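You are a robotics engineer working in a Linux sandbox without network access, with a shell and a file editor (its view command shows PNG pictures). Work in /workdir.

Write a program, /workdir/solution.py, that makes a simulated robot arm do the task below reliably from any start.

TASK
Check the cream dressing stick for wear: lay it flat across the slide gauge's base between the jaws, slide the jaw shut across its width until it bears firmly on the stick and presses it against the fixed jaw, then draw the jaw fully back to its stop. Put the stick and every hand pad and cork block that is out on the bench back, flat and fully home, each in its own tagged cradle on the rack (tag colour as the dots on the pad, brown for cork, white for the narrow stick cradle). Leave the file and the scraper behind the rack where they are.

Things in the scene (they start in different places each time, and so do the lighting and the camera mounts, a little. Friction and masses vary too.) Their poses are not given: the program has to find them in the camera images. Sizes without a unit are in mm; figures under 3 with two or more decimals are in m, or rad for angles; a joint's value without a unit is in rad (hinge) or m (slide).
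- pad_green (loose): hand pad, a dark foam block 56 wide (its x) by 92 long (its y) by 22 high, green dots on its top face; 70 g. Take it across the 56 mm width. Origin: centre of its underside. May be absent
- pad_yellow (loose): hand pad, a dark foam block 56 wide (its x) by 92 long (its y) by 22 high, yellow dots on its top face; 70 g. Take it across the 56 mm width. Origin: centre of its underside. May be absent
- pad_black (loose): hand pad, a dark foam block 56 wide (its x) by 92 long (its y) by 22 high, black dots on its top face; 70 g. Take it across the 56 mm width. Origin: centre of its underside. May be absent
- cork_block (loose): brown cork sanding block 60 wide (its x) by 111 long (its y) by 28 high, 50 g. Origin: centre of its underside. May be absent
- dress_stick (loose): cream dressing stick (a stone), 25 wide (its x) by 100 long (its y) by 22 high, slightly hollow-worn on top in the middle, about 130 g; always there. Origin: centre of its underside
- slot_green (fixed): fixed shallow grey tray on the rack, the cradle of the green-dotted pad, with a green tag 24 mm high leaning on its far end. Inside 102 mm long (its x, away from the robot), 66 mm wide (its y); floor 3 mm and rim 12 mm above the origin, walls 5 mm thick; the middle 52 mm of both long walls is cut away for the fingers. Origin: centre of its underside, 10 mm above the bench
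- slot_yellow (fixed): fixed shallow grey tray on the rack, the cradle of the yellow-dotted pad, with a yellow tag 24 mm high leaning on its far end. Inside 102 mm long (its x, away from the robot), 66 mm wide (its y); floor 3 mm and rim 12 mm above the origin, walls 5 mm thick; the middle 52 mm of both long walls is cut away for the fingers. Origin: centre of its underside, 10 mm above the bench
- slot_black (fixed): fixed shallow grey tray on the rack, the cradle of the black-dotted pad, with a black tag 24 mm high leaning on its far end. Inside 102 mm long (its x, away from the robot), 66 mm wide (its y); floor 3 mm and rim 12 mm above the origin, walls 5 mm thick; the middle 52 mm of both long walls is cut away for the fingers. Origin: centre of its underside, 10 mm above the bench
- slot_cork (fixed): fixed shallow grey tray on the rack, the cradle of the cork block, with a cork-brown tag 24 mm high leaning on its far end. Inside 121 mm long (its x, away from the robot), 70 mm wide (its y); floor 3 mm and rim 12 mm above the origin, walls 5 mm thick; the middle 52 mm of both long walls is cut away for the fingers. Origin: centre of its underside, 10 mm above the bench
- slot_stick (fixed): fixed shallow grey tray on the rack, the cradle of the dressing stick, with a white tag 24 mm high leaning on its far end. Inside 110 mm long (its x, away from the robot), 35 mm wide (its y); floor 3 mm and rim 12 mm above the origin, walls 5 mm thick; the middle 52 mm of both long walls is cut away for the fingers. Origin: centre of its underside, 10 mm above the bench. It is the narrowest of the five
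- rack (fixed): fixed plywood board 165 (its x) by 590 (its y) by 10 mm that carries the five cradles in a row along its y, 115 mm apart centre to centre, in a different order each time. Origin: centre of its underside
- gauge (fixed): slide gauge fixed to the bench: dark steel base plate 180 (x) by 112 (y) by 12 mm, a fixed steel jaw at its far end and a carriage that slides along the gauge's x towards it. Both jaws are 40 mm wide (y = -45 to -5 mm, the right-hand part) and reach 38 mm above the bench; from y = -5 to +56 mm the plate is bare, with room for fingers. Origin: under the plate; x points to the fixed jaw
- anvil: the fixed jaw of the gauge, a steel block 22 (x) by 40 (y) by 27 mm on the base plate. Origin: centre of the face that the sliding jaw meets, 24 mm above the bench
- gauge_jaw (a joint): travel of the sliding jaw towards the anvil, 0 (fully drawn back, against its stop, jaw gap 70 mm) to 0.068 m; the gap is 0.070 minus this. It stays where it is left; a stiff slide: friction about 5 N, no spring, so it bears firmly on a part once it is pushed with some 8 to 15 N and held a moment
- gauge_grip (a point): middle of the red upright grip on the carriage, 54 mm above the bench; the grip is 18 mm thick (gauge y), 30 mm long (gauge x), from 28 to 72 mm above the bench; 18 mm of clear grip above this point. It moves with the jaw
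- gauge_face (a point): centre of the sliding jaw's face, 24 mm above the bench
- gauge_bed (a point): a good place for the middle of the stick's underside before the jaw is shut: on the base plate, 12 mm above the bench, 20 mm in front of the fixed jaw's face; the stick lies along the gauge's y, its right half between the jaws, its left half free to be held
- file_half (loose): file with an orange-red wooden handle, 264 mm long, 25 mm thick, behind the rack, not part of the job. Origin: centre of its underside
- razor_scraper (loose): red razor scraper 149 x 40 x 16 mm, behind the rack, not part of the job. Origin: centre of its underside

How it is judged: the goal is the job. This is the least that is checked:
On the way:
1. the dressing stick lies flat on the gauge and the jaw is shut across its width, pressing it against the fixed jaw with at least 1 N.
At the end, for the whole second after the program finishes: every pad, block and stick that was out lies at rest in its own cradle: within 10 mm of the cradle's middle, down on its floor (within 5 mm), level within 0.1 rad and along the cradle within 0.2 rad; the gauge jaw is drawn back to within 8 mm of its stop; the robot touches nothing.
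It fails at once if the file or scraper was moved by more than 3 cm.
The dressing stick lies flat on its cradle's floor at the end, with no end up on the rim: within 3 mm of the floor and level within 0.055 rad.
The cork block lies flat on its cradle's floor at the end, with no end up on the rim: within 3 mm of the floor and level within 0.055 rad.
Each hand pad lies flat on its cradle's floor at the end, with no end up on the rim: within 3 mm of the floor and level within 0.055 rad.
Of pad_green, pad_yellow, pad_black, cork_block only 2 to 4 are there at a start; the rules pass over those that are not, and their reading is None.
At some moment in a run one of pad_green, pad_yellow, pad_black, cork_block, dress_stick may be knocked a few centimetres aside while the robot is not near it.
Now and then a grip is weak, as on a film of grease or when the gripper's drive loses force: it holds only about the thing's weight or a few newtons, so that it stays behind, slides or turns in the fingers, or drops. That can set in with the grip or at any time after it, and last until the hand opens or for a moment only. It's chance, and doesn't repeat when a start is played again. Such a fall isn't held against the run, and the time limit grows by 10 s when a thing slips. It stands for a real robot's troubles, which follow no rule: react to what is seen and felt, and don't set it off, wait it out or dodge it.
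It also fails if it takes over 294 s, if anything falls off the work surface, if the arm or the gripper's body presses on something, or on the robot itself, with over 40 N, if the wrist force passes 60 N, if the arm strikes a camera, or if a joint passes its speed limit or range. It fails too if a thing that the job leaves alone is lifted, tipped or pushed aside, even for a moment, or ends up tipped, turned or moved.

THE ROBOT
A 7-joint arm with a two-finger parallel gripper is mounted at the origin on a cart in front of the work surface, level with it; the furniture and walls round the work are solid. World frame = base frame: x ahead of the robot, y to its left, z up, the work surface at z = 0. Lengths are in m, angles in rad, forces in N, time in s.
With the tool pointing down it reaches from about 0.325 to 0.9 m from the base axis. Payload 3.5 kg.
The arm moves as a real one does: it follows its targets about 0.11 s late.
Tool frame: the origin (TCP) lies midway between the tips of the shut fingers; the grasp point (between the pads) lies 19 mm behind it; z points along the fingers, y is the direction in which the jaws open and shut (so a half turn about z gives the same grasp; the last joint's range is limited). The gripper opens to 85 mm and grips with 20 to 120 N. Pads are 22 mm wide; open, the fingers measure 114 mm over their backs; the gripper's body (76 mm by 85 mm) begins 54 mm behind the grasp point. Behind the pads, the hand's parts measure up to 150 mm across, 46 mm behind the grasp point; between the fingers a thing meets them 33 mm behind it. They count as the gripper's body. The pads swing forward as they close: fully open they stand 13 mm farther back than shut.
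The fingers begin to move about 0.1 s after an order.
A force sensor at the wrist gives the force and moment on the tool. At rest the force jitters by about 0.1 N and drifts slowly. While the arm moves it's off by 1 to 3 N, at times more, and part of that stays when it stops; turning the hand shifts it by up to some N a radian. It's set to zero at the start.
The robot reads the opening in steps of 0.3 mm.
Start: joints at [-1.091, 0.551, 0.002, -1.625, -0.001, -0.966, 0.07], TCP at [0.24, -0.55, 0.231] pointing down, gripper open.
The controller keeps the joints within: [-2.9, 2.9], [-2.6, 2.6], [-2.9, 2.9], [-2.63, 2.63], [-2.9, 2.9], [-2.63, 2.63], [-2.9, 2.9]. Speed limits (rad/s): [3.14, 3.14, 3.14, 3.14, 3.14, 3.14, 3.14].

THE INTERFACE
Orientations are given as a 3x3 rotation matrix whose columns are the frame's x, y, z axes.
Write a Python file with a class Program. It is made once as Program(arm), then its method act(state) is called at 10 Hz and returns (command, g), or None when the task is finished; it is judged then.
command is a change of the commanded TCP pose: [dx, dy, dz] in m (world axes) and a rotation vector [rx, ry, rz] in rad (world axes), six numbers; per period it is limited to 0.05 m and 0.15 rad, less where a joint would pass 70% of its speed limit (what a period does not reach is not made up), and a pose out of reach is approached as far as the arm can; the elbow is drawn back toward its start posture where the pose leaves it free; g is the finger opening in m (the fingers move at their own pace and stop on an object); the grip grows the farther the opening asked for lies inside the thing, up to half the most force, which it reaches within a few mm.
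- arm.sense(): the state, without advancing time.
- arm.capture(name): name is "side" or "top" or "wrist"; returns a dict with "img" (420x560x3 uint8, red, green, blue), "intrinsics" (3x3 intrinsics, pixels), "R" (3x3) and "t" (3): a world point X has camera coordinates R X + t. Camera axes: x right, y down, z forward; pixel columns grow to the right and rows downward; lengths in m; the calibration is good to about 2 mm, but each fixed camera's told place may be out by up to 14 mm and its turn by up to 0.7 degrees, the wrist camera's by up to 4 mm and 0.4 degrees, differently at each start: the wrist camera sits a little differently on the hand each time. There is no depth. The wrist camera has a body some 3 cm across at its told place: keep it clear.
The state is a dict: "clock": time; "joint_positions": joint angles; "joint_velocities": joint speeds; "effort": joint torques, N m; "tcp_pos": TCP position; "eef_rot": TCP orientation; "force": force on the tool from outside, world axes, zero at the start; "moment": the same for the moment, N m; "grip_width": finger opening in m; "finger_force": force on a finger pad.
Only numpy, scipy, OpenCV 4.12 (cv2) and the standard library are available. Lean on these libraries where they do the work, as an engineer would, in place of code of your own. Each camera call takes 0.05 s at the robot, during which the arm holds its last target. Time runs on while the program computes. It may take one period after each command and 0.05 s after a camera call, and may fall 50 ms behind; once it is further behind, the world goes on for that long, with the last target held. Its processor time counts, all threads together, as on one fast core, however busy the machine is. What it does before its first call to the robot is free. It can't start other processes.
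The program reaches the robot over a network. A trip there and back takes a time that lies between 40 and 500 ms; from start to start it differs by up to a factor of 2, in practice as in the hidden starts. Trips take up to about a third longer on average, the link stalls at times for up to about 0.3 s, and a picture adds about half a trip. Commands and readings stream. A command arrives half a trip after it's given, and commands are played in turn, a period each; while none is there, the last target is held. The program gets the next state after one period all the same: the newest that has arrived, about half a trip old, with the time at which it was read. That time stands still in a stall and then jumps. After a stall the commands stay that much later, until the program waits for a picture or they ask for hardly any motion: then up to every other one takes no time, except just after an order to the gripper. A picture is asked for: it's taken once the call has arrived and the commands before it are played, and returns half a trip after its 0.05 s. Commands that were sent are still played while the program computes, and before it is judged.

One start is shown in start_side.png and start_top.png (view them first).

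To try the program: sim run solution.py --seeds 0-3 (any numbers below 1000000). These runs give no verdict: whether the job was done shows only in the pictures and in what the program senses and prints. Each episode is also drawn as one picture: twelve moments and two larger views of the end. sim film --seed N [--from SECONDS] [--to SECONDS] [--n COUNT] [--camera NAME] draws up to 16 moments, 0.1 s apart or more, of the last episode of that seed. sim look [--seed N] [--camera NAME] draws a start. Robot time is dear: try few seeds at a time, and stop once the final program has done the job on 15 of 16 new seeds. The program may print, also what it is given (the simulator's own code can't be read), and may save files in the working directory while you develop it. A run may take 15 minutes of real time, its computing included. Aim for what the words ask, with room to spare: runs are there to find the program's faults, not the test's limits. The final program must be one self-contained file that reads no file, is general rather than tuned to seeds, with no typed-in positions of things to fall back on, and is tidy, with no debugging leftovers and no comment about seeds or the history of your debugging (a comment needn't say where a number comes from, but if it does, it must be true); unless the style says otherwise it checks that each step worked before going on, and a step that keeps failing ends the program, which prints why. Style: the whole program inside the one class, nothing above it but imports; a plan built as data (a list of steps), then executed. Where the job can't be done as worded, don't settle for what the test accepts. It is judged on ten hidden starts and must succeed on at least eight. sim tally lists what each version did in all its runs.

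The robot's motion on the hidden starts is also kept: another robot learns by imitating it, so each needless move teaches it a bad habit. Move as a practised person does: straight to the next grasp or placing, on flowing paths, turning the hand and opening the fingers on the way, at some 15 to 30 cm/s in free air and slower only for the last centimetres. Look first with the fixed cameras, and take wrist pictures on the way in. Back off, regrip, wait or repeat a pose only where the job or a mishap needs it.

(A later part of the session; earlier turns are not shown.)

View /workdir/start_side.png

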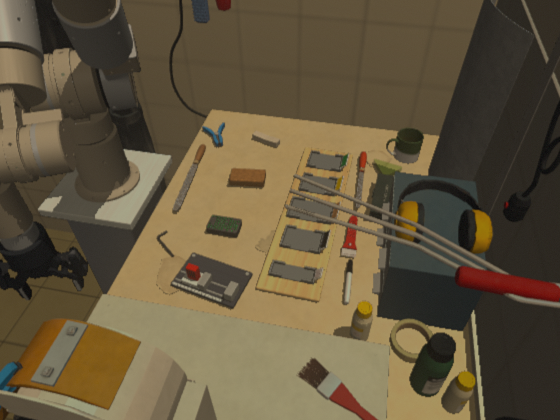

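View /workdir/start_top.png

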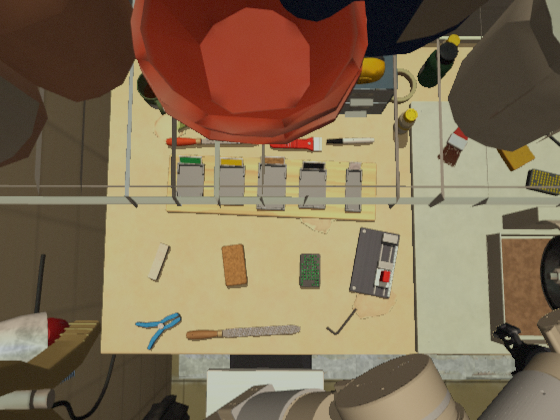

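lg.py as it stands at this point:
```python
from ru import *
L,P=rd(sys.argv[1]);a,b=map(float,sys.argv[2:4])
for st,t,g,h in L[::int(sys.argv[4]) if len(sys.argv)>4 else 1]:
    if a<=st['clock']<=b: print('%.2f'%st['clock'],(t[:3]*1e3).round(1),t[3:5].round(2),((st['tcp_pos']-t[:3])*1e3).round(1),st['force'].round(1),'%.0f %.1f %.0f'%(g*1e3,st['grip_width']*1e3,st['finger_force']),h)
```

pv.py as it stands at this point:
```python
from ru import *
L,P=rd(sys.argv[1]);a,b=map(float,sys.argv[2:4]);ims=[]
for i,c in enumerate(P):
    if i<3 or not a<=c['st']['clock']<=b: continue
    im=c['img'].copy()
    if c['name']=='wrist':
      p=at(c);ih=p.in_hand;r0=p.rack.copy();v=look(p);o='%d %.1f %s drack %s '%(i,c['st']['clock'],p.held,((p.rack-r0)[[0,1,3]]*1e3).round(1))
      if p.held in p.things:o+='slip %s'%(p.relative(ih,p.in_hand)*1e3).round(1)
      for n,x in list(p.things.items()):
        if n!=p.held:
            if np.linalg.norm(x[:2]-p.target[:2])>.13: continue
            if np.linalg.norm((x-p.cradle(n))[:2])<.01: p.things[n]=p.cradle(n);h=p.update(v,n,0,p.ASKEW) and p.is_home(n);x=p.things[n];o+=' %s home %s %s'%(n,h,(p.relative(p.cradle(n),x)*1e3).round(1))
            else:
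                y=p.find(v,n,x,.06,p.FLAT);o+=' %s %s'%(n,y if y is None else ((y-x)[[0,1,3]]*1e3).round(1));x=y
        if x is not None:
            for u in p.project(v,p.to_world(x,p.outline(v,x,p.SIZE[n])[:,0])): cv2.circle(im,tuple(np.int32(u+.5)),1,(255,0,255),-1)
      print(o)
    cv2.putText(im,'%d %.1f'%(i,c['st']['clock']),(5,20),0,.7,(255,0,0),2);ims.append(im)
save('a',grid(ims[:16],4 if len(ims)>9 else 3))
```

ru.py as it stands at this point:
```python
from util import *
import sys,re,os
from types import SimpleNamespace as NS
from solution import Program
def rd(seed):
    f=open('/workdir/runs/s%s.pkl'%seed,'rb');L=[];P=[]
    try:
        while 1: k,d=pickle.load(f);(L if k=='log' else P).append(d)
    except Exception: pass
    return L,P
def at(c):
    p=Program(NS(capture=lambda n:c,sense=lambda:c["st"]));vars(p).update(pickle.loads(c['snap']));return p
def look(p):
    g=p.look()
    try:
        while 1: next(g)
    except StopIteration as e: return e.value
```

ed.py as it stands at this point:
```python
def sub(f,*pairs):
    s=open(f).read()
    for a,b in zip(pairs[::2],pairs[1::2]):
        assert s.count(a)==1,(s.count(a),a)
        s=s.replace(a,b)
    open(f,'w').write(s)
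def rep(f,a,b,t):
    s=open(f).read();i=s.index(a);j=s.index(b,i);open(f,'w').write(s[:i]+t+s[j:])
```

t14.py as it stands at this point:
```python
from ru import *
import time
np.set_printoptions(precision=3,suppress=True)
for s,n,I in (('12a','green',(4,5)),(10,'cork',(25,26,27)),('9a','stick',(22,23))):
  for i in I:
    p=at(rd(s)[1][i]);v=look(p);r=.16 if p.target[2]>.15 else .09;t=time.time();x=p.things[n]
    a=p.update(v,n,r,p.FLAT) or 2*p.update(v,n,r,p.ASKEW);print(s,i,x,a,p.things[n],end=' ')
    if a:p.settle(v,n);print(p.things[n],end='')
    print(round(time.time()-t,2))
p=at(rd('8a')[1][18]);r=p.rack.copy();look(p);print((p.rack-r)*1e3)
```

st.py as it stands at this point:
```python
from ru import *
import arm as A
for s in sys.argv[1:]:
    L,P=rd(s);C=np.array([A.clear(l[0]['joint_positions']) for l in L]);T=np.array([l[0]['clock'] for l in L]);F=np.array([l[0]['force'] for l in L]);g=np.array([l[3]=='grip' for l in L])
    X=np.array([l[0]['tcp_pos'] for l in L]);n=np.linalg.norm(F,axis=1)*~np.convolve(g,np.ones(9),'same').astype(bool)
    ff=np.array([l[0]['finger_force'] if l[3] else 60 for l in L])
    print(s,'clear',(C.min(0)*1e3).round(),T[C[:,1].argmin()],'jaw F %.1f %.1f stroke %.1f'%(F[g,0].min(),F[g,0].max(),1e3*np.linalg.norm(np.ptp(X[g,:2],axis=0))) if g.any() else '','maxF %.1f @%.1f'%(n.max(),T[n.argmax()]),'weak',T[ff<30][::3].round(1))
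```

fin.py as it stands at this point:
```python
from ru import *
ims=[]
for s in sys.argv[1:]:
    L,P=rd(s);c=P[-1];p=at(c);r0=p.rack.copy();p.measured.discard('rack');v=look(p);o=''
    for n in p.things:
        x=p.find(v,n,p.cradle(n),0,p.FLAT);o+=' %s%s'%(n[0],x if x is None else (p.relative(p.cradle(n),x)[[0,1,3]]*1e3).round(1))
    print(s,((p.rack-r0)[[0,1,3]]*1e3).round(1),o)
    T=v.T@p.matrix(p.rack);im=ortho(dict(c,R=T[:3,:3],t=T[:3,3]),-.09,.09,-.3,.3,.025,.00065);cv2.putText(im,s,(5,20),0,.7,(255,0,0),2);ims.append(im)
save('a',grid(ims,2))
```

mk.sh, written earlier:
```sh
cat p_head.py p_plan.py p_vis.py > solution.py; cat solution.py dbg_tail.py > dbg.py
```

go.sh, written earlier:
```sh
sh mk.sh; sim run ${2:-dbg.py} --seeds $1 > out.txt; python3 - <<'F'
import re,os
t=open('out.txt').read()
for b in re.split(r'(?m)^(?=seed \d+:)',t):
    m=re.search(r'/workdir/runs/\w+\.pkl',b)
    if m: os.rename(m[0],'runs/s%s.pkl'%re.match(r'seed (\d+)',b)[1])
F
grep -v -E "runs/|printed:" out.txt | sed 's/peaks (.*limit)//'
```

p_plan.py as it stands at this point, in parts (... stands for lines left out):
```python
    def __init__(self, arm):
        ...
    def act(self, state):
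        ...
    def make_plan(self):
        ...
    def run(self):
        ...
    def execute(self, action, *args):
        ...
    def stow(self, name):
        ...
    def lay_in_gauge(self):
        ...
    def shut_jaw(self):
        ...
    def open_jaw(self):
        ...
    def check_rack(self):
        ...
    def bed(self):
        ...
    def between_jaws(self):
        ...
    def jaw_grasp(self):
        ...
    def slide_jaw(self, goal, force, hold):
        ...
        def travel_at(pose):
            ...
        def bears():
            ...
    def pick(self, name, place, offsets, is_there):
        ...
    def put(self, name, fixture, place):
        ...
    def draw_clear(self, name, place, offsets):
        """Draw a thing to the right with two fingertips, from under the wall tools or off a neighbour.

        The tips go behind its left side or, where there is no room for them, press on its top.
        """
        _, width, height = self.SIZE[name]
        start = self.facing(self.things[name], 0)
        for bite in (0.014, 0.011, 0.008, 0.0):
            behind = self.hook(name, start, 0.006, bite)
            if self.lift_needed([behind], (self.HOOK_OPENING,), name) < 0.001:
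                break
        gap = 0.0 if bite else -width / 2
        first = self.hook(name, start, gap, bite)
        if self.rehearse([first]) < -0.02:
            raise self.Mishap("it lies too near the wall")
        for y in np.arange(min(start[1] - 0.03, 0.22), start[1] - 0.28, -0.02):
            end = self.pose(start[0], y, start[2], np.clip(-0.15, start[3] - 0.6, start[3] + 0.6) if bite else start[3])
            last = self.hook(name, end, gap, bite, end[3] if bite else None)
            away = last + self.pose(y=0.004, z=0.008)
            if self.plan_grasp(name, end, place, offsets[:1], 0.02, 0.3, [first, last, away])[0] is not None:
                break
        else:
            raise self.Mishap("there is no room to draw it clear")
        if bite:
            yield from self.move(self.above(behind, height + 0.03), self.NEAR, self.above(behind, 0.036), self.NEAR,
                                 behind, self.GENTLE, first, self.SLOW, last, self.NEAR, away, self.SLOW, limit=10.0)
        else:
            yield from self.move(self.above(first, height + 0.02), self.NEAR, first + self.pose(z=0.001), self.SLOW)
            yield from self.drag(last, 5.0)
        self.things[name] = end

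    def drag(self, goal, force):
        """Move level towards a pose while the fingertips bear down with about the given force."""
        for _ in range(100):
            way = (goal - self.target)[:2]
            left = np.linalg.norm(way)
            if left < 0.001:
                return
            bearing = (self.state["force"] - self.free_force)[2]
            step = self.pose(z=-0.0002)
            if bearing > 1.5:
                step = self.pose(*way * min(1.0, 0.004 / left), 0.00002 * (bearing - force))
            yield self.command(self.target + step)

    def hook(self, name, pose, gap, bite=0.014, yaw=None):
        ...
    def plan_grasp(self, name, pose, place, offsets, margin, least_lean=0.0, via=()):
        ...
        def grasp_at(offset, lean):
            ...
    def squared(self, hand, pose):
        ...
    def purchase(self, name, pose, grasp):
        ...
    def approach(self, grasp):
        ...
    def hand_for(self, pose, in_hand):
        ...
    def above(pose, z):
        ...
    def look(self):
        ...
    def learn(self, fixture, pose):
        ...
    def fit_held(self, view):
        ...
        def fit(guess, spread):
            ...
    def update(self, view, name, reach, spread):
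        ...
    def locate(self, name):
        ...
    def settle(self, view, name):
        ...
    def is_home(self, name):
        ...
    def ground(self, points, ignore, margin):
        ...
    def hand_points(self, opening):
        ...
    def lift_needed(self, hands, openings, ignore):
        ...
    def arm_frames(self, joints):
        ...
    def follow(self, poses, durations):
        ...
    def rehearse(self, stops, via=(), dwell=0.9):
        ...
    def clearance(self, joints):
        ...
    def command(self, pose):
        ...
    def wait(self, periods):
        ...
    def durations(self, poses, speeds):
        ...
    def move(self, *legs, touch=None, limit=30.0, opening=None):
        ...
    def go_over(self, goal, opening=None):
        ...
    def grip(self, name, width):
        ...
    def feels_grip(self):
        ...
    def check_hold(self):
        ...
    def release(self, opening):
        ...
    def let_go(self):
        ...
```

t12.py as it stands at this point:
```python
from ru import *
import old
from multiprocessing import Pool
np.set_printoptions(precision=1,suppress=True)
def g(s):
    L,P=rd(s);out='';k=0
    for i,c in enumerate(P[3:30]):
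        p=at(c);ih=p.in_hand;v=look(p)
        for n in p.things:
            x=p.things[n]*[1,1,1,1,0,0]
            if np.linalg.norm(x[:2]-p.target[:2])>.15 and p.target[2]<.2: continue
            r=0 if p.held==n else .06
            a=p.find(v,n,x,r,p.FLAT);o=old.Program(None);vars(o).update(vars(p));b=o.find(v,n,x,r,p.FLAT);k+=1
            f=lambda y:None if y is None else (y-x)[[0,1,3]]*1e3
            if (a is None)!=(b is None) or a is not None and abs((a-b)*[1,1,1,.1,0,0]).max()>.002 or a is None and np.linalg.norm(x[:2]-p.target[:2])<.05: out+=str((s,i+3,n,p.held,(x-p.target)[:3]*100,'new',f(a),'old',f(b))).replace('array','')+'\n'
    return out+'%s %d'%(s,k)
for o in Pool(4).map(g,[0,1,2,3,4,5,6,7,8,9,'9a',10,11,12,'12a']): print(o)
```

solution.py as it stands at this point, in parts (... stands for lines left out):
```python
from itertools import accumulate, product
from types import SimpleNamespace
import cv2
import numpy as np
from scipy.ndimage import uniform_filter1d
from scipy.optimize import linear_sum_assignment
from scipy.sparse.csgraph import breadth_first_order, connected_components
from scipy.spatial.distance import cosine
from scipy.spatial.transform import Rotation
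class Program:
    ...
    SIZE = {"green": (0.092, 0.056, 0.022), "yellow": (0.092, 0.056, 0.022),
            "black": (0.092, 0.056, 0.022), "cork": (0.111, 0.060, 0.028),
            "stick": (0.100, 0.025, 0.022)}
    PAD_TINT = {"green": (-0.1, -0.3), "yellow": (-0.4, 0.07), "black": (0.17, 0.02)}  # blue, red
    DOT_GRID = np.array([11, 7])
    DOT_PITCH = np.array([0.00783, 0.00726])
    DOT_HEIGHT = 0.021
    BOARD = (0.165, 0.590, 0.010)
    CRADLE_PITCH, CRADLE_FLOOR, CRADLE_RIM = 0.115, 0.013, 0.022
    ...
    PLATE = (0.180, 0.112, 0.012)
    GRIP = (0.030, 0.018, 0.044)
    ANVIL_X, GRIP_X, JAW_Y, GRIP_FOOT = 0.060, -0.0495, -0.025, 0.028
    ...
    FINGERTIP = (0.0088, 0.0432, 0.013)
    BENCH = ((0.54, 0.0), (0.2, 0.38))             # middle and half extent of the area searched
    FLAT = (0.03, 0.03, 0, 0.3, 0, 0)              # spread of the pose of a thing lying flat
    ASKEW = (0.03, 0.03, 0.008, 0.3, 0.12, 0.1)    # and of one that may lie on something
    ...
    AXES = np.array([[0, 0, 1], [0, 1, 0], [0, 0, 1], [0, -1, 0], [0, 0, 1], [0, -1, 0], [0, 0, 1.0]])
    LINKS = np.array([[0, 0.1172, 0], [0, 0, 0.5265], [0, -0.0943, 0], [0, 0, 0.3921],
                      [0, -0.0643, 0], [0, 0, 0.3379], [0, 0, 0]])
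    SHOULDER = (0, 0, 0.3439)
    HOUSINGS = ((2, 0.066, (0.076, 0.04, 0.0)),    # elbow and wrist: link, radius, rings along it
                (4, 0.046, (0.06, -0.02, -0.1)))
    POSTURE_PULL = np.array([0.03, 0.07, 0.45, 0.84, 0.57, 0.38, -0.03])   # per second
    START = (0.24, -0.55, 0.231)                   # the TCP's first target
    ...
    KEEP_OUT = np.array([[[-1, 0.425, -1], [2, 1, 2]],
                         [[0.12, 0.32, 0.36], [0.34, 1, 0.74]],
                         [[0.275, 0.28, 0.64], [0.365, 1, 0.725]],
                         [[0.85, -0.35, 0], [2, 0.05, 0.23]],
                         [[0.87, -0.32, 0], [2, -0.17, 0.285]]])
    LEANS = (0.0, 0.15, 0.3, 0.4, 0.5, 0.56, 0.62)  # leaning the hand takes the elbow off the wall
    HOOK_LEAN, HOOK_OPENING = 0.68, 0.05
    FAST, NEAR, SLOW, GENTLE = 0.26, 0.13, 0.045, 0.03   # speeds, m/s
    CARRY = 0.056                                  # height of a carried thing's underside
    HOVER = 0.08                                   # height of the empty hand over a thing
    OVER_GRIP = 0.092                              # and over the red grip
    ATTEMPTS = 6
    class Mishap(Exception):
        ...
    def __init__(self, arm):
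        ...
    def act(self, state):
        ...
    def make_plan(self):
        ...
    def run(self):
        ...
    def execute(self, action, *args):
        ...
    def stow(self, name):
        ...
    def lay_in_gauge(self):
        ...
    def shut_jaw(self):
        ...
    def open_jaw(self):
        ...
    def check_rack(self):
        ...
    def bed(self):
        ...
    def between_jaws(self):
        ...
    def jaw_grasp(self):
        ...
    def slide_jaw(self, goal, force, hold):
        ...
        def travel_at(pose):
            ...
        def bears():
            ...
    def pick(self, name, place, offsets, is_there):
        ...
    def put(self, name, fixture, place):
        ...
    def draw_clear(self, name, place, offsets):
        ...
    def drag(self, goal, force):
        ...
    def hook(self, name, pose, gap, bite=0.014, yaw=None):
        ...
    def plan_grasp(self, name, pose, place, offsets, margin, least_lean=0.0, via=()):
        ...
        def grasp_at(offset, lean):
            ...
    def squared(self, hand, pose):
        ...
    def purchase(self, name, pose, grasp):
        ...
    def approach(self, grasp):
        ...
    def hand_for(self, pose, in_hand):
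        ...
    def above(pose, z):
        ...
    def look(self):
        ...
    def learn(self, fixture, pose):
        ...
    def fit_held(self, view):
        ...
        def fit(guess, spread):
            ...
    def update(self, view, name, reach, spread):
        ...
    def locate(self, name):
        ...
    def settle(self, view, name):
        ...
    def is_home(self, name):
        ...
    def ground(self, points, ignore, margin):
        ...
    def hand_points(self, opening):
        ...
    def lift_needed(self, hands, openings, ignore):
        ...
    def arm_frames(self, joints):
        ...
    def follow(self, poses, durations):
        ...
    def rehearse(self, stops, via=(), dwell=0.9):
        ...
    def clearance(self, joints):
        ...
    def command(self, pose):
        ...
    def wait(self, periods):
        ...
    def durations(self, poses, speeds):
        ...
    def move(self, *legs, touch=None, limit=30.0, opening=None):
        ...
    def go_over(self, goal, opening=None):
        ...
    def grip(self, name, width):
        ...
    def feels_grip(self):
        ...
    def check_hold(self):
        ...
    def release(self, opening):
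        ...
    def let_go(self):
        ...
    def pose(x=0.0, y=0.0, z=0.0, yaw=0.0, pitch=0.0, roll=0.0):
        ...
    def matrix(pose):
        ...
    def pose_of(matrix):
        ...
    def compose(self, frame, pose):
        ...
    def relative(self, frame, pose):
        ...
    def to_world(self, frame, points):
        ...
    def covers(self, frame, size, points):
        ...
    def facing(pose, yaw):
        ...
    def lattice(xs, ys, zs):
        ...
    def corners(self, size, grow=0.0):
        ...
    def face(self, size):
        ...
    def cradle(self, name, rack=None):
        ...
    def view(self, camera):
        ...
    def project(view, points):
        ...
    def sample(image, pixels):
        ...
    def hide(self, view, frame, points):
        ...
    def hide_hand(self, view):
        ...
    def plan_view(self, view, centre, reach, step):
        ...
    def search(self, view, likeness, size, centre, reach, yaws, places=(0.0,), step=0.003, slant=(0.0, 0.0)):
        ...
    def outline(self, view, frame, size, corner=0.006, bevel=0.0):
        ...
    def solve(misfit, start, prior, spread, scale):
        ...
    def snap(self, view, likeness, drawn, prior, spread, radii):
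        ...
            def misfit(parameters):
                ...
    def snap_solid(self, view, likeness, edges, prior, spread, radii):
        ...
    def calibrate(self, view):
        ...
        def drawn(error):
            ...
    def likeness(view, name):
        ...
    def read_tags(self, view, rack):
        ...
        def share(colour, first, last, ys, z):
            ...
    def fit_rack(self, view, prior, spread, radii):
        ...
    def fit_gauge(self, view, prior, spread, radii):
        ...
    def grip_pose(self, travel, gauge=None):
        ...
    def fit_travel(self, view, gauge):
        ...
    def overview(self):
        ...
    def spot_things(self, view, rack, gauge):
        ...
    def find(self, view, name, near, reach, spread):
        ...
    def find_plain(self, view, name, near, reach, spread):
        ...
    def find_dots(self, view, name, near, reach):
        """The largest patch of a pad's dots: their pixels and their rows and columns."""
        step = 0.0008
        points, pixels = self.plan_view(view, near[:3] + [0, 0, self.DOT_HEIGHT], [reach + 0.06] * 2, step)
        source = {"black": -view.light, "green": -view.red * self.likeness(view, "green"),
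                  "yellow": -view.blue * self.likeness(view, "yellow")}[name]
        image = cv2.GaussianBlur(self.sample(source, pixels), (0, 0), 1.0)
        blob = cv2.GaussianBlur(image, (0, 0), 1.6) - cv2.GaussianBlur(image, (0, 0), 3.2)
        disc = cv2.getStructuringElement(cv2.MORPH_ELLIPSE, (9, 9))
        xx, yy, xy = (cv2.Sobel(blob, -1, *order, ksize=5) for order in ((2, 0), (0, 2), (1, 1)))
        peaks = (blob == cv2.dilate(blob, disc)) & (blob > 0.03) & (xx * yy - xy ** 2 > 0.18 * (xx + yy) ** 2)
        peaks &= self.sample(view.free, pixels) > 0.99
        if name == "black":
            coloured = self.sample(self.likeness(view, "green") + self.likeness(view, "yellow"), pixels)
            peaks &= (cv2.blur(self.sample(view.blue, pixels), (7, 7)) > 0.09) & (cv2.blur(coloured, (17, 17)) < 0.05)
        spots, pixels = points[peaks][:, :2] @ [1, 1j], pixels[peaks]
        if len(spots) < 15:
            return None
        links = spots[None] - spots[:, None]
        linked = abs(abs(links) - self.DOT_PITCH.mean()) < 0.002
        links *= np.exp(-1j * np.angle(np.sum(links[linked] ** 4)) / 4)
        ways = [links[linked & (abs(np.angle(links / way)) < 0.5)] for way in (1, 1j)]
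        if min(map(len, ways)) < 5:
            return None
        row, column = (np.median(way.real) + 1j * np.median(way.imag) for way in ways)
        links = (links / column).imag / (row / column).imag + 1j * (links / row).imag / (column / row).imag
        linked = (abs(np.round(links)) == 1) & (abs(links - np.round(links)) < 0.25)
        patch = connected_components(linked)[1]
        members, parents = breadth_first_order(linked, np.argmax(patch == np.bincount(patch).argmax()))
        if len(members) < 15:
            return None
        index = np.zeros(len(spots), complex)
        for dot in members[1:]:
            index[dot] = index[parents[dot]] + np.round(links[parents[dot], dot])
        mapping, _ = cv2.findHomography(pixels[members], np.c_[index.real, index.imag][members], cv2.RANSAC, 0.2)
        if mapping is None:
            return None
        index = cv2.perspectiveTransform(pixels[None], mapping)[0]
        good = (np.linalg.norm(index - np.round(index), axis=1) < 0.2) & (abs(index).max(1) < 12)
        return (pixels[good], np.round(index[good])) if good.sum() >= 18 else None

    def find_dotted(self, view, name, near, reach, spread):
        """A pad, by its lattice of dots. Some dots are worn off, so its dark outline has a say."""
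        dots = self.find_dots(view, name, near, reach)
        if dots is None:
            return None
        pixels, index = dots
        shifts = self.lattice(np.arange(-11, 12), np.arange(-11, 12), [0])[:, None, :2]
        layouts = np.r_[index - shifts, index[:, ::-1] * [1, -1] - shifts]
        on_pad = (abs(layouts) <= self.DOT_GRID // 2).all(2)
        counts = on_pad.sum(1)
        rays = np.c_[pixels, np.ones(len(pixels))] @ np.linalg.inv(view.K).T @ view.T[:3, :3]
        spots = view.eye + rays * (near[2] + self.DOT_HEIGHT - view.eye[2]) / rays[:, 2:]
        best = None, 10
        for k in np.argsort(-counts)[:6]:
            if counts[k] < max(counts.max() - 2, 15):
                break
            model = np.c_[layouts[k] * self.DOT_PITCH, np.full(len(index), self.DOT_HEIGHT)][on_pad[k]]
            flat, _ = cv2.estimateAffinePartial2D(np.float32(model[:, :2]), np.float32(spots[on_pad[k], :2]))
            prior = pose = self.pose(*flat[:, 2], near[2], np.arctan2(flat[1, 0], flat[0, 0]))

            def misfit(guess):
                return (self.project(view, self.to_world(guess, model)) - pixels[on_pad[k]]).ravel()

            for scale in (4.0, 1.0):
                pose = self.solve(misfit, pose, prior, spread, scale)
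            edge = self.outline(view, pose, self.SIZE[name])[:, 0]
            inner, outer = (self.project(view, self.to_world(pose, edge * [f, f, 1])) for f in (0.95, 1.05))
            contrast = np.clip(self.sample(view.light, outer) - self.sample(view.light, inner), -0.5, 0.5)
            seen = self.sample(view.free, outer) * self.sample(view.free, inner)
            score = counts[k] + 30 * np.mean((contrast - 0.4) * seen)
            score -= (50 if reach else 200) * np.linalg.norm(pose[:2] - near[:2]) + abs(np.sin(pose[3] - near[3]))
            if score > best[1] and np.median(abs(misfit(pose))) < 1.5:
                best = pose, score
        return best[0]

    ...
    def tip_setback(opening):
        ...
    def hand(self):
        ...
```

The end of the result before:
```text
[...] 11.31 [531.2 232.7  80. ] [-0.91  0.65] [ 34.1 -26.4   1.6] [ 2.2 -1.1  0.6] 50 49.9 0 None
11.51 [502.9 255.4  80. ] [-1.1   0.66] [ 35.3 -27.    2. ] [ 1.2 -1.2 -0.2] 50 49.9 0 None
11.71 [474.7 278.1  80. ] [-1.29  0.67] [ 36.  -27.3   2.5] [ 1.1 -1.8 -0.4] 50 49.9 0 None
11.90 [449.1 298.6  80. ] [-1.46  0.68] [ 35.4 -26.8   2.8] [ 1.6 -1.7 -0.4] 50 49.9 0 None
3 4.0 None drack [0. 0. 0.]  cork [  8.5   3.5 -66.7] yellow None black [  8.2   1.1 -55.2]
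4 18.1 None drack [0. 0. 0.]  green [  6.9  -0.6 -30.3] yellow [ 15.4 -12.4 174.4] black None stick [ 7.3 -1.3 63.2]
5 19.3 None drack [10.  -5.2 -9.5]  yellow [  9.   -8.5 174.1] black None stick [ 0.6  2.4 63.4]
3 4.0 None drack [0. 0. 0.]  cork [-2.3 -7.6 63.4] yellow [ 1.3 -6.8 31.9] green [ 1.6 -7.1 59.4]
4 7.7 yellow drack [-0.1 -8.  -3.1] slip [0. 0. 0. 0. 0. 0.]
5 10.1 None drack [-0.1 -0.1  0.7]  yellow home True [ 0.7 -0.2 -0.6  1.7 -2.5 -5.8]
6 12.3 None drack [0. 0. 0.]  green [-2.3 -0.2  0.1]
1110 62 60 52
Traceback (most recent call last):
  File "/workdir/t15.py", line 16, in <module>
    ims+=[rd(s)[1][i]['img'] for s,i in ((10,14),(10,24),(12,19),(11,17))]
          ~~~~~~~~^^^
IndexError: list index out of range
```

```bash
cd /workdir && export OMP_NUM_THREADS=1; python3 lg.py 11 5.4 17 3; python3 pv.py 11 0 30 >/dev/null; cat > t16.py <<'E'
from ru import *
np.set_printoptions(precision=3,suppress=True)
def loc(fn,name):
    out={}
    def tr(f,e,a):
        if f.f_code.co_name==name:
            if e=='return': out.update(f.f_locals,line=f.f_lineno)
            return tr
    sys.settrace(tr);fn();sys.settrace(None);return NS(**out)
c=rd('12a')[1][5]
p=at(c);v=look(p);l=loc(lambda:p.find_dotted(v,'green',p.things['green']*[1,1,1,1,0,0],.16,p.ASKEW),'find_dotted');print(l.pose,l.score,np.median(abs(l.misfit(l.pose))),np.sort(l.counts)[-4:])
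p=at(rd(13)[1][6]);list(p.locate('green'));print(p.things,p.cradle('green'))
o=p.rehearse
def r(st,via=(),**k):
    x=o(st,via,**k);print(round(x,3),end=' ');return x
p.rehearse=r;p.lift_needed=lambda h,o,n:0.01 if len(h)==1 else 0
try: next(p.draw_clear('green',p.cradle('green'),(0.,)))
except Exception as e: print(e)
E
python3 t16.py
```

View /workdir/pics/a.png

```text
5.67 [403.  205.5  27.3] [-1.52  0.68] [-0.4  0.5  6.5] [-0.4 -1.3 -1.3] 50 49.9 0 None
5.97 [403.  205.5  26.7] [-1.52  0.68] [ 0.6 -0.2  0.9] [-0.2 -1.3 -1. ] 50 49.9 0 None
6.27 [403.  205.5  26.1] [-1.52  0.68] [0.4 0.  0.9] [-0.3 -1.1 -0.8] 50 49.9 0 None
6.57 [403.  205.5  25.5] [-1.52  0.68] [0.2 0.1 0.8] [-0.4 -1.2 -0.7] 50 49.9 0 None
6.87 [403.  205.5  24.9] [-1.52  0.68] [0.2 0.2 0.9] [-0.4 -1.  -1. ] 50 49.9 0 None
7.17 [403.  205.5  24.3] [-1.52  0.68] [0.2 0.2 0.8] [-0.4 -1.  -0.9] 50 49.9 0 None
7.47 [403.  205.5  23.7] [-1.52  0.68] [0.2 0.2 0.8] [-0.3 -1.2 -0.8] 50 49.9 0 None
7.77 [403.  205.5  23.1] [-1.52  0.68] [0.2 0.2 0.9] [-0.2 -1.3 -0.8] 50 49.9 0 None
8.07 [403.  205.5  22.5] [-1.52  0.68] [0.2 0.2 0.8] [-0.3 -1.3 -0.8] 50 49.9 0 None
8.37 [403.  205.5  21.9] [-1.52  0.68] [0.1 0.2 0.8] [-0.1 -1.5 -0.7] 50 49.9 0 None
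8.67 [403.  197.5  21.6] [-1.52  0.68] [0.1 7.6 1.1] [-0.   0.1  0.4] 50 49.9 1 None
8.97 [403.  185.5  21.5] [-1.52  0.68] [-0.2 11.9  1. ] [-0.3  2.3  2.7] 50 49.9 2 None
9.27 [403.  173.5  21.6] [-1.52  0.68] [-0.1 11.5  0.9] [-0.2  3.1  4.4] 50 49.9 3 None
9.57 [403.  161.5  21.6] [-1.52  0.68] [-0.1 11.4  0.9] [-0.1  2.9  4.5] 50 49.9 3 None
9.87 [403.  149.5  21.6] [-1.52  0.68] [-0.1 11.5  0.9] [-0.1  3.2  4.8] 50 49.9 3 None
10.17 [403.  137.5  21.7] [-1.52  0.68] [-0.1 11.5  0.9] [0.2 2.8 4.8] 50 49.9 3 None
10.47 [403.  125.5  21.7] [-1.52  0.68] [-0.1 11.3  0.8] [0.5 3.1 4. ] 50 49.9 3 None
10.77 [403.  113.5  21.7] [-1.52  0.68] [ 0.1 11.5  0.9] [0.8 3.2 5.1] 50 49.9 3 None
11.07 [403.  101.5  22.2] [-1.52  0.68] [ 1.3 12.6  1.8] [ 4.7  1.7 16.7] 50 49.9 7 None
11.37 [403.   89.5  22.1] [-1.52  0.68] [-0.1 10.6  0.4] [-0.3  1.8  2.4] 50 49.9 2 None
11.67 [403.   77.5  22.1] [-1.52  0.68] [ 0.1 10.6  0.5] [-0.   2.1  2.8] 50 49.9 2 None
11.97 [403.   65.5  22. ] [-1.52  0.68] [ 0.1 10.7  0.5] [-0.1  2.9  4. ] 50 49.9 2 None
12.27 [403.   53.5  22.1] [-1.52  0.68] [ 0.1 10.7  0.5] [0.3 3.1 4.3] 50 49.9 3 None
12.57 [403.   41.5  22.1] [-1.52  0.68] [-0.1 10.5  0.4] [-0.3  2.4  4. ] 50 49.9 3 None
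12.87 [403.   29.5  22.2] [-1.52  0.68] [-0.4 11.2  0.8] [-0.4  2.6  8.2] 50 49.9 4 None
13.17 [403.   21.5  22.2] [-1.52  0.68] [ 0.5  4.3 -0.8] [-0.1 -1.  -0.7] 50 49.9 0 None
13.47 [403.   21.5  21.6] [-1.52  0.68] [ 0.5 -0.9  0.4] [-0.2 -0.8 -1. ] 50 49.9 0 None
13.77 [403.   21.5  21. ] [-1.52  0.68] [0.1 0.2 0.7] [-0.3 -1.1 -1.1] 50 49.9 0 None
14.07 [403.   21.5  20.4] [-1.52  0.68] [0.1 0.2 0.8] [-0.4 -1.2 -1. ] 50 49.9 0 None
14.37 [403.   21.5  19.8] [-1.52  0.68] [0.2 0.1 0.9] [-0.3 -1.1 -1. ] 50 49.9 0 None
14.67 [403.   21.5  19.2] [-1.52  0.68] [0.3 0.1 1. ] [-0.3 -1.2 -0.7] 50 49.9 0 None
14.97 [403.   21.5  18.6] [-1.52  0.68] [0.4 0.1 1.1] [-0.1 -1.1 -0.6] 50 49.9 0 None
15.27 [403.   21.5  18. ] [-1.52  0.68] [0.2 0.1 0.9] [-0.3 -1.  -0.6] 50 49.9 0 None
15.57 [403.   21.5  17.4] [-1.52  0.68] [0.1 0.1 0.8] [-0.2 -1.1 -0.7] 50 49.9 0 None
15.87 [403.   21.5  19.3] [-1.52  0.68] [ 0.2  0.1 -1.7] [-0.1 -1.2 -0.7] 50 49.9 0 None
16.17 [403.   21.5  49.2] [-1.52  0.68] [ -0.4   0.4 -27.5] [-0.1 -1.2 -1.4] 76 49.9 0 None
16.47 [403.1  16.2  67. ] [-1.32  0.59] [ -0.6   4.3 -12.8] [-1.6 -1.  -0.8] 76 69.0 0 None
16.77 [403.3   7.2  70.3] [-1.    0.44] [-0.6  8.  -1.7] [ 0.1 -0.8 -0.5] 76 76.1 0 None
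Traceback (most recent call last):
  File "/workdir/t16.py", line 11, in <module>
    p=at(c);v=look(p);l=loc(lambda:p.find_dotted(v,'green',p.things['green']*[1,1,1,1,0,0],.16,p.ASKEW),'find_dotted');print(l.pose,l.score,np.median(abs(l.misfit(l.pose))),np.sort(l.counts)[-4:])
                                                                                                                                                          ~~~~~~~~^^^^^^^^
  File "/workdir/solution.py", line 1133, in misfit
    return (self.project(view, self.to_world(guess, model)) - pixels[on_pad[k]]).ravel()
            ~~~~~~~~~~~~~~~~~~~~~~~~~~~~~~~~~~~~~~~~~~~~~~~~^~~~~~~~~~~~~~~~~~~
ValueError: operands could not be broadcast together with shapes (48,2) (46,2)
```

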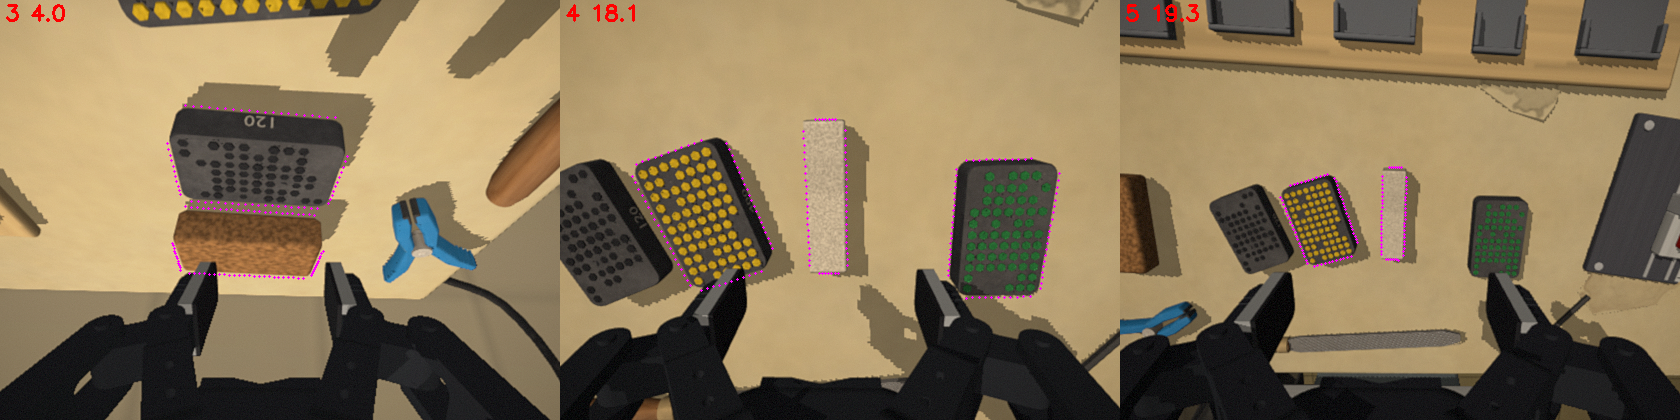

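```bash
cd /workdir && export OMP_NUM_THREADS=1; cat > e6.py <<'E'
from ed import *
sub('p_plan.py','first + self.pose(z=0.001), self.SLOW','first - self.pose(z=0.0015), self.SLOW',
'''        for _ in range(100):
            way = (goal - self.target)[:2]
            left = np.linalg.norm(way)
            if left < 0.001:
                return
''','''        while self.target[2] > goal[2] - 0.008:
            way = (goal - self.target)[:2]
            left = np.linalg.norm(way)
            if left < 0.001:
                return
''')
E
python3 e6.py; sh mk.sh; sed -i 's/np.median(abs(l.misfit(l.pose))),//' t16.py; python3 t16.py
```

```text
[ 0.543  0.13  -0.011  0.688  0.66  -0.319] 32.413991142257345 [44 46 48 49]
{'cork': array([0.433, 0.083, 0.   , 0.066, 0.   , 0.   ]), 'yellow': array([ 0.665,  0.129,  0.012, -0.033,  0.   , -0.004]), 'green': array([ 0.438,  0.295,  0.   , -0.14 ,  0.   ,  0.   ]), 'stick': array([ 0.403, -0.018,  0.   ,  0.302,  0.   ,  0.   ])} [ 0.656 -0.101  0.013 -0.036  0.     0.   ]
0.083 -0.032 -0.031 -0.012 -0.002 0.012 -0.033 -0.025 -0.009 -0.001 0.016 -0.03 -0.017 0.0 0.009 0.016 -0.02 -0.007 0.009 0.02 0.016 -0.013 0.003 0.019 0.03
```

```bash
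cd /workdir && export OMP_NUM_THREADS=1; sed 's/            if score > best\[1\] and np.median/            print(counts[k],pose,score,np.median(abs(misfit(pose))))\n&/' solution.py > s2.py; python3 - <<'E'
from ru import *
import s2
np.set_printoptions(precision=3,suppress=True)
p=at(rd('12a')[1][5]);v=look(p);o=s2.Program(None);vars(o).update(vars(p));print(o.find(v,'green',p.things['green']*[1,1,1,1,0,0],.16,p.ASKEW))
d=o.find_dots(v,'green',p.things['green'],.16);a=np.zeros((25,25),int)
for i,j in d[1].astype(int): a[i+12,j+12]+=1
print(a[a.any(1)][:,a.any(0)])
E
```

```text
49 [ 0.55   0.131 -0.013  0.658  0.671 -0.348] 33.702634408294486 5.4982330579019845
48 [ 0.543  0.13  -0.011  0.688  0.66  -0.319] 32.413991142257345 5.716329840729969
47 [ 0.557  0.13  -0.013  0.612  0.668 -0.371] 20.11869116063948 5.382487791268105
46 [ 0.551  0.139 -0.011  0.634  0.646 -0.339] 20.277595327680416 4.959301794798009
46 [ 0.564  0.132 -0.012  0.627  0.663 -0.356] 19.99622263490425 5.952876969123423
45 [ 0.558  0.14  -0.01   0.65   0.636 -0.321] 20.755149005156674 5.161144703120968
None
[[1 0 0 0 0 0 0]
 [1 1 0 0 0 0 0]
 [1 1 1 0 0 0 0]
 [1 1 0 0 0 0 0]
 [1 1 1 0 0 0 0]
 [1 1 1 1 0 0 0]
 [0 1 1 1 1 0 1]
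 [1 1 1 1 1 1 1]
 [0 1 1 1 1 1 1]
 [1 1 1 0 1 1 1]
 [0 0 1 1 1 1 1]
 [0 1 1 1 1 0 1]
 [0 0 0 1 1 0 1]]
```

```bash
cd /workdir && export OMP_NUM_THREADS=1; cp solution.py old.py; python3 - <<'E'
from ed import *
sub('p_vis.py','np.exp(-1j * np.angle(np.sum(links[linked] ** 4)) / 4)','np.exp(1j * np.angle(np.sum(links[linked] ** -4)) / 4)')
E
sh mk.sh; python3 t14.py 2>&1| head -2; sed -i "s/10,11,12,'12a'/10,'11b',12,'12a'/" t12.py; python3 t12.py | grep -v "None, 'old', None"; sh go.sh 11,13,14,15 inj.py; python3 st.py 11 13 14 15; python3 fin.py 9 10 11 12 13 14 15
```

View /workdir/pics/a.png

```text
12a 4 [ 0.616  0.178  0.01  -0.017  0.005  0.   ] 0 [ 0.616  0.178  0.01  -0.017  0.005  0.   ] 0.06
12a 5 [ 0.616  0.178  0.01  -0.017  0.005  0.   ] True [0.579 0.138 0.01  0.12  0.    0.   ] [ 0.59   0.136  0.016  0.001 -0.452 -0.016]0.2
0 28
1 22
2 43
3 29
4 45
5 24
6 20
7 18
8 28
9 44
9a 53
10 45
11b 39
12 40
('12a', 5, 'green', None, ([  0. ,  14.8, -21. ]), 'new', ([-37.3, -39.8, 136.8]), 'old', None)
('12a', 7, 'green', None, ([  0. ,  14.8, -21. ]), 'new', ([-37. , -39.8, 139.9]), 'old', None)
('12a', 9, 'green', None, ([  0. ,  14.8, -21. ]), 'new', ([-36.7, -39.8, 139.3]), 'old', None)
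('12a', 11, 'green', None, ([  0. ,  14.8, -21. ]), 'new', ([-36.4, -39.8, 139.1]), 'old', None)
('12a', 13, 'green', None, ([  0. ,  14.8, -21. ]), 'new', ([-36.9, -39.8, 139.5]), 'old', None)
12a 32
seed 11: ran (106.67 s, 2.03 s of it while the program computed)
  : {'wrist_N': 23.11, 'joint_speed': 0.43}
      inject green 7.3 [0.66 0.11 0.04]
      inject stick 13.8 [ 0.47 -0.26  0.06]
    14.3 s, lay_in_gauge: it slipped from the fingers
    The jaw bears on the stick at a gap of about 25 mm.
      inject stick 30.9 [ 0.63 -0.12  0.06]
    31.4 s, stow stick: it slipped from the fingers
    35.2 s, stow stick: the fingers closed to 17 mm
    38.2 s, stow stick: the fingers closed to 17 mm
    41.5 s, stow stick: the fingers closed to 18 mm
    45.5 s, stow stick: the fingers closed to 17 mm
    55.3 s, stow yellow: it slipped from the fingers
      inject yellow 61.3 [ 0.64 -0.23  0.02]
      inject black 73.4 [0.58 0.04 0.06]
    73.9 s, stow black: it slipped from the fingers
      inject cork 91.7 [0.6  0.22 0.06]
    92.2 s, stow cork: it slipped from the fingers
    97.2 s, stow cork: it slipped from the fingers
    Done: the stick is gauged and everything is in its cradle.
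seed 13: ran (64.88 s, 1.17 s of it while the program computed)
  : {'wrist_N': 19.54, 'joint_speed': 0.36}
    The jaw bears on the stick at a gap of about 25 mm.
      inject stick 20.5 [0.65 0.01 0.04]
      inject cork 26.5 [ 0.52 -0.04  0.06]
    27.0 s, stow cork: it slipped from the fingers
      inject yellow 46.5 [0.66 0.13 0.02]
      inject green 60.8 [ 0.65 -0.1   0.05]
    Done: the stick is gauged and everything is in its cradle.
seed 14: ran (83.03 s, 1.99 s of it while the program computed)
  : {'wrist_N': 18.91, 'joint_speed': 0.41}
      inject black 7.4 [ 0.67 -0.24  0.04]
      inject green 14.7 [0.65 0.22 0.05]
      inject cork 20.2 [0.47 0.03 0.06]
    20.7 s, stow cork: it slipped from the fingers
      inject stick 34.9 [ 0.46 -0.1   0.07]
    35.4 s, lay_in_gauge: it slipped from the fingers
    The jaw bears on the stick at a gap of about 25 mm.
      inject stick 52.6 [ 0.54 -0.19  0.06]
    53.1 s, stow stick: it slipped from the fingers
      inject yellow 72.4 [0.55 0.1  0.06]
    72.9 s, stow yellow: it slipped from the fingers
    Done: the stick is gauged and everything is in its cradle.
seed 15: ran (51.85 s, 0.95 s of it while the program computed)
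  : {'wrist_N': 19.67, 'joint_speed': 0.34}
      inject black 7.2 [0.64 0.2  0.06]
    7.7 s, stow black: it slipped from the fingers
    The jaw bears on the stick at a gap of about 25 mm.
      inject cork 41.2 [ 0.6  -0.07  0.06]
    41.7 s, stow cork: it slipped from the fingers
    Done: the stick is gauged and everything is in its cradle.
seed 11 drawn, picture: /workdir/pics/film_51_11.png
seed 13 drawn, picture: /workdir/pics/film_51_13.png
seed 14 drawn, picture: /workdir/pics/film_51_14.png
seed 15 drawn, picture: /workdir/pics/film_51_15.png
4 run
11 clear [77. -3. 61. 89.] 98.725 jaw F -15.0 7.7 stroke 45.2 maxF 21.7 @41.6 weak [ 7.5 14.2 55.  61.5 73.8 92.1 97. ]
13 clear [ 99.  18.  90. 145.] 51.475 jaw F -12.1 8.9 stroke 45.2 maxF 15.6 @33.5 weak [20.7 26.9 58.5 61. ]
14 clear [75. -9. 59. 83.] 33.85 jaw F -14.8 6.9 stroke 45.3 maxF 13.7 @5.1 weak [ 7.6 20.5 35.2 52.9 72.7]
15 clear [83. -0. 59. 71.] 15.525 jaw F -12.7 8.5 stroke 45.2 maxF 28.3 @18.5 weak [ 7.5 41.5]
9 [ 0.  -0.5 -0. ]  c[ 2.2 -1.2  2.2] b[ 0.9 -0.   3.3] y[-1.  -1.3 -1.4] g[ 0.7 -0.5 -7. ] s[-4.1  4.8 -1.3]
10 [0.7 0.  6. ]  c[ 1.2 -0.7 19.6] y[-0.8 -0.  -1.5] g[-0.  -0.1 -4.9] b[1.1 0.3 2.3] s[ 2.   0.9 -6.1]
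11 [ 0.3 -1.2  1.2]  c[ 0.5 -0.1 -6.1] g[ 2.1 -3.5 -0.7] y[ 2.2 -0.7 -0.6] b[  0.5  -0.4 -12.3] s[ -2.1  -2.8 -26.9]
12 [-1.4  0.3  0.1]  c[ 2.2  0.4 -6.6] y[ 0.1 -0.4  2.4] g[-0.3  0.1  0.2] b[-2.4 -0.5 -1.8] s[ 0.3  0.8 -3.7]
13 [-1.5 -0.6 -5.7]  c[-3.  -2.6 -1.6] y[ 3.8 -0.7  9.3] g[ 4.9  0.4 -5.4] s[ 1.  -1.3 27. ]
14 [-0.8  0.2 -0.9]  c[-4.5  2.3 20.7] y[ 1.7 -1.4 -7.5] b[ 2.  -0.9  5.4] g[ 4.  -0.3 -6.4] s[1.  1.  0.4]
15 [-2.1 -0.  -1.6]  c[ 0.4 -1.   0.4] b[  0.6  -0.  -24.9] s[ 5.5 -3.9 10.8]
```

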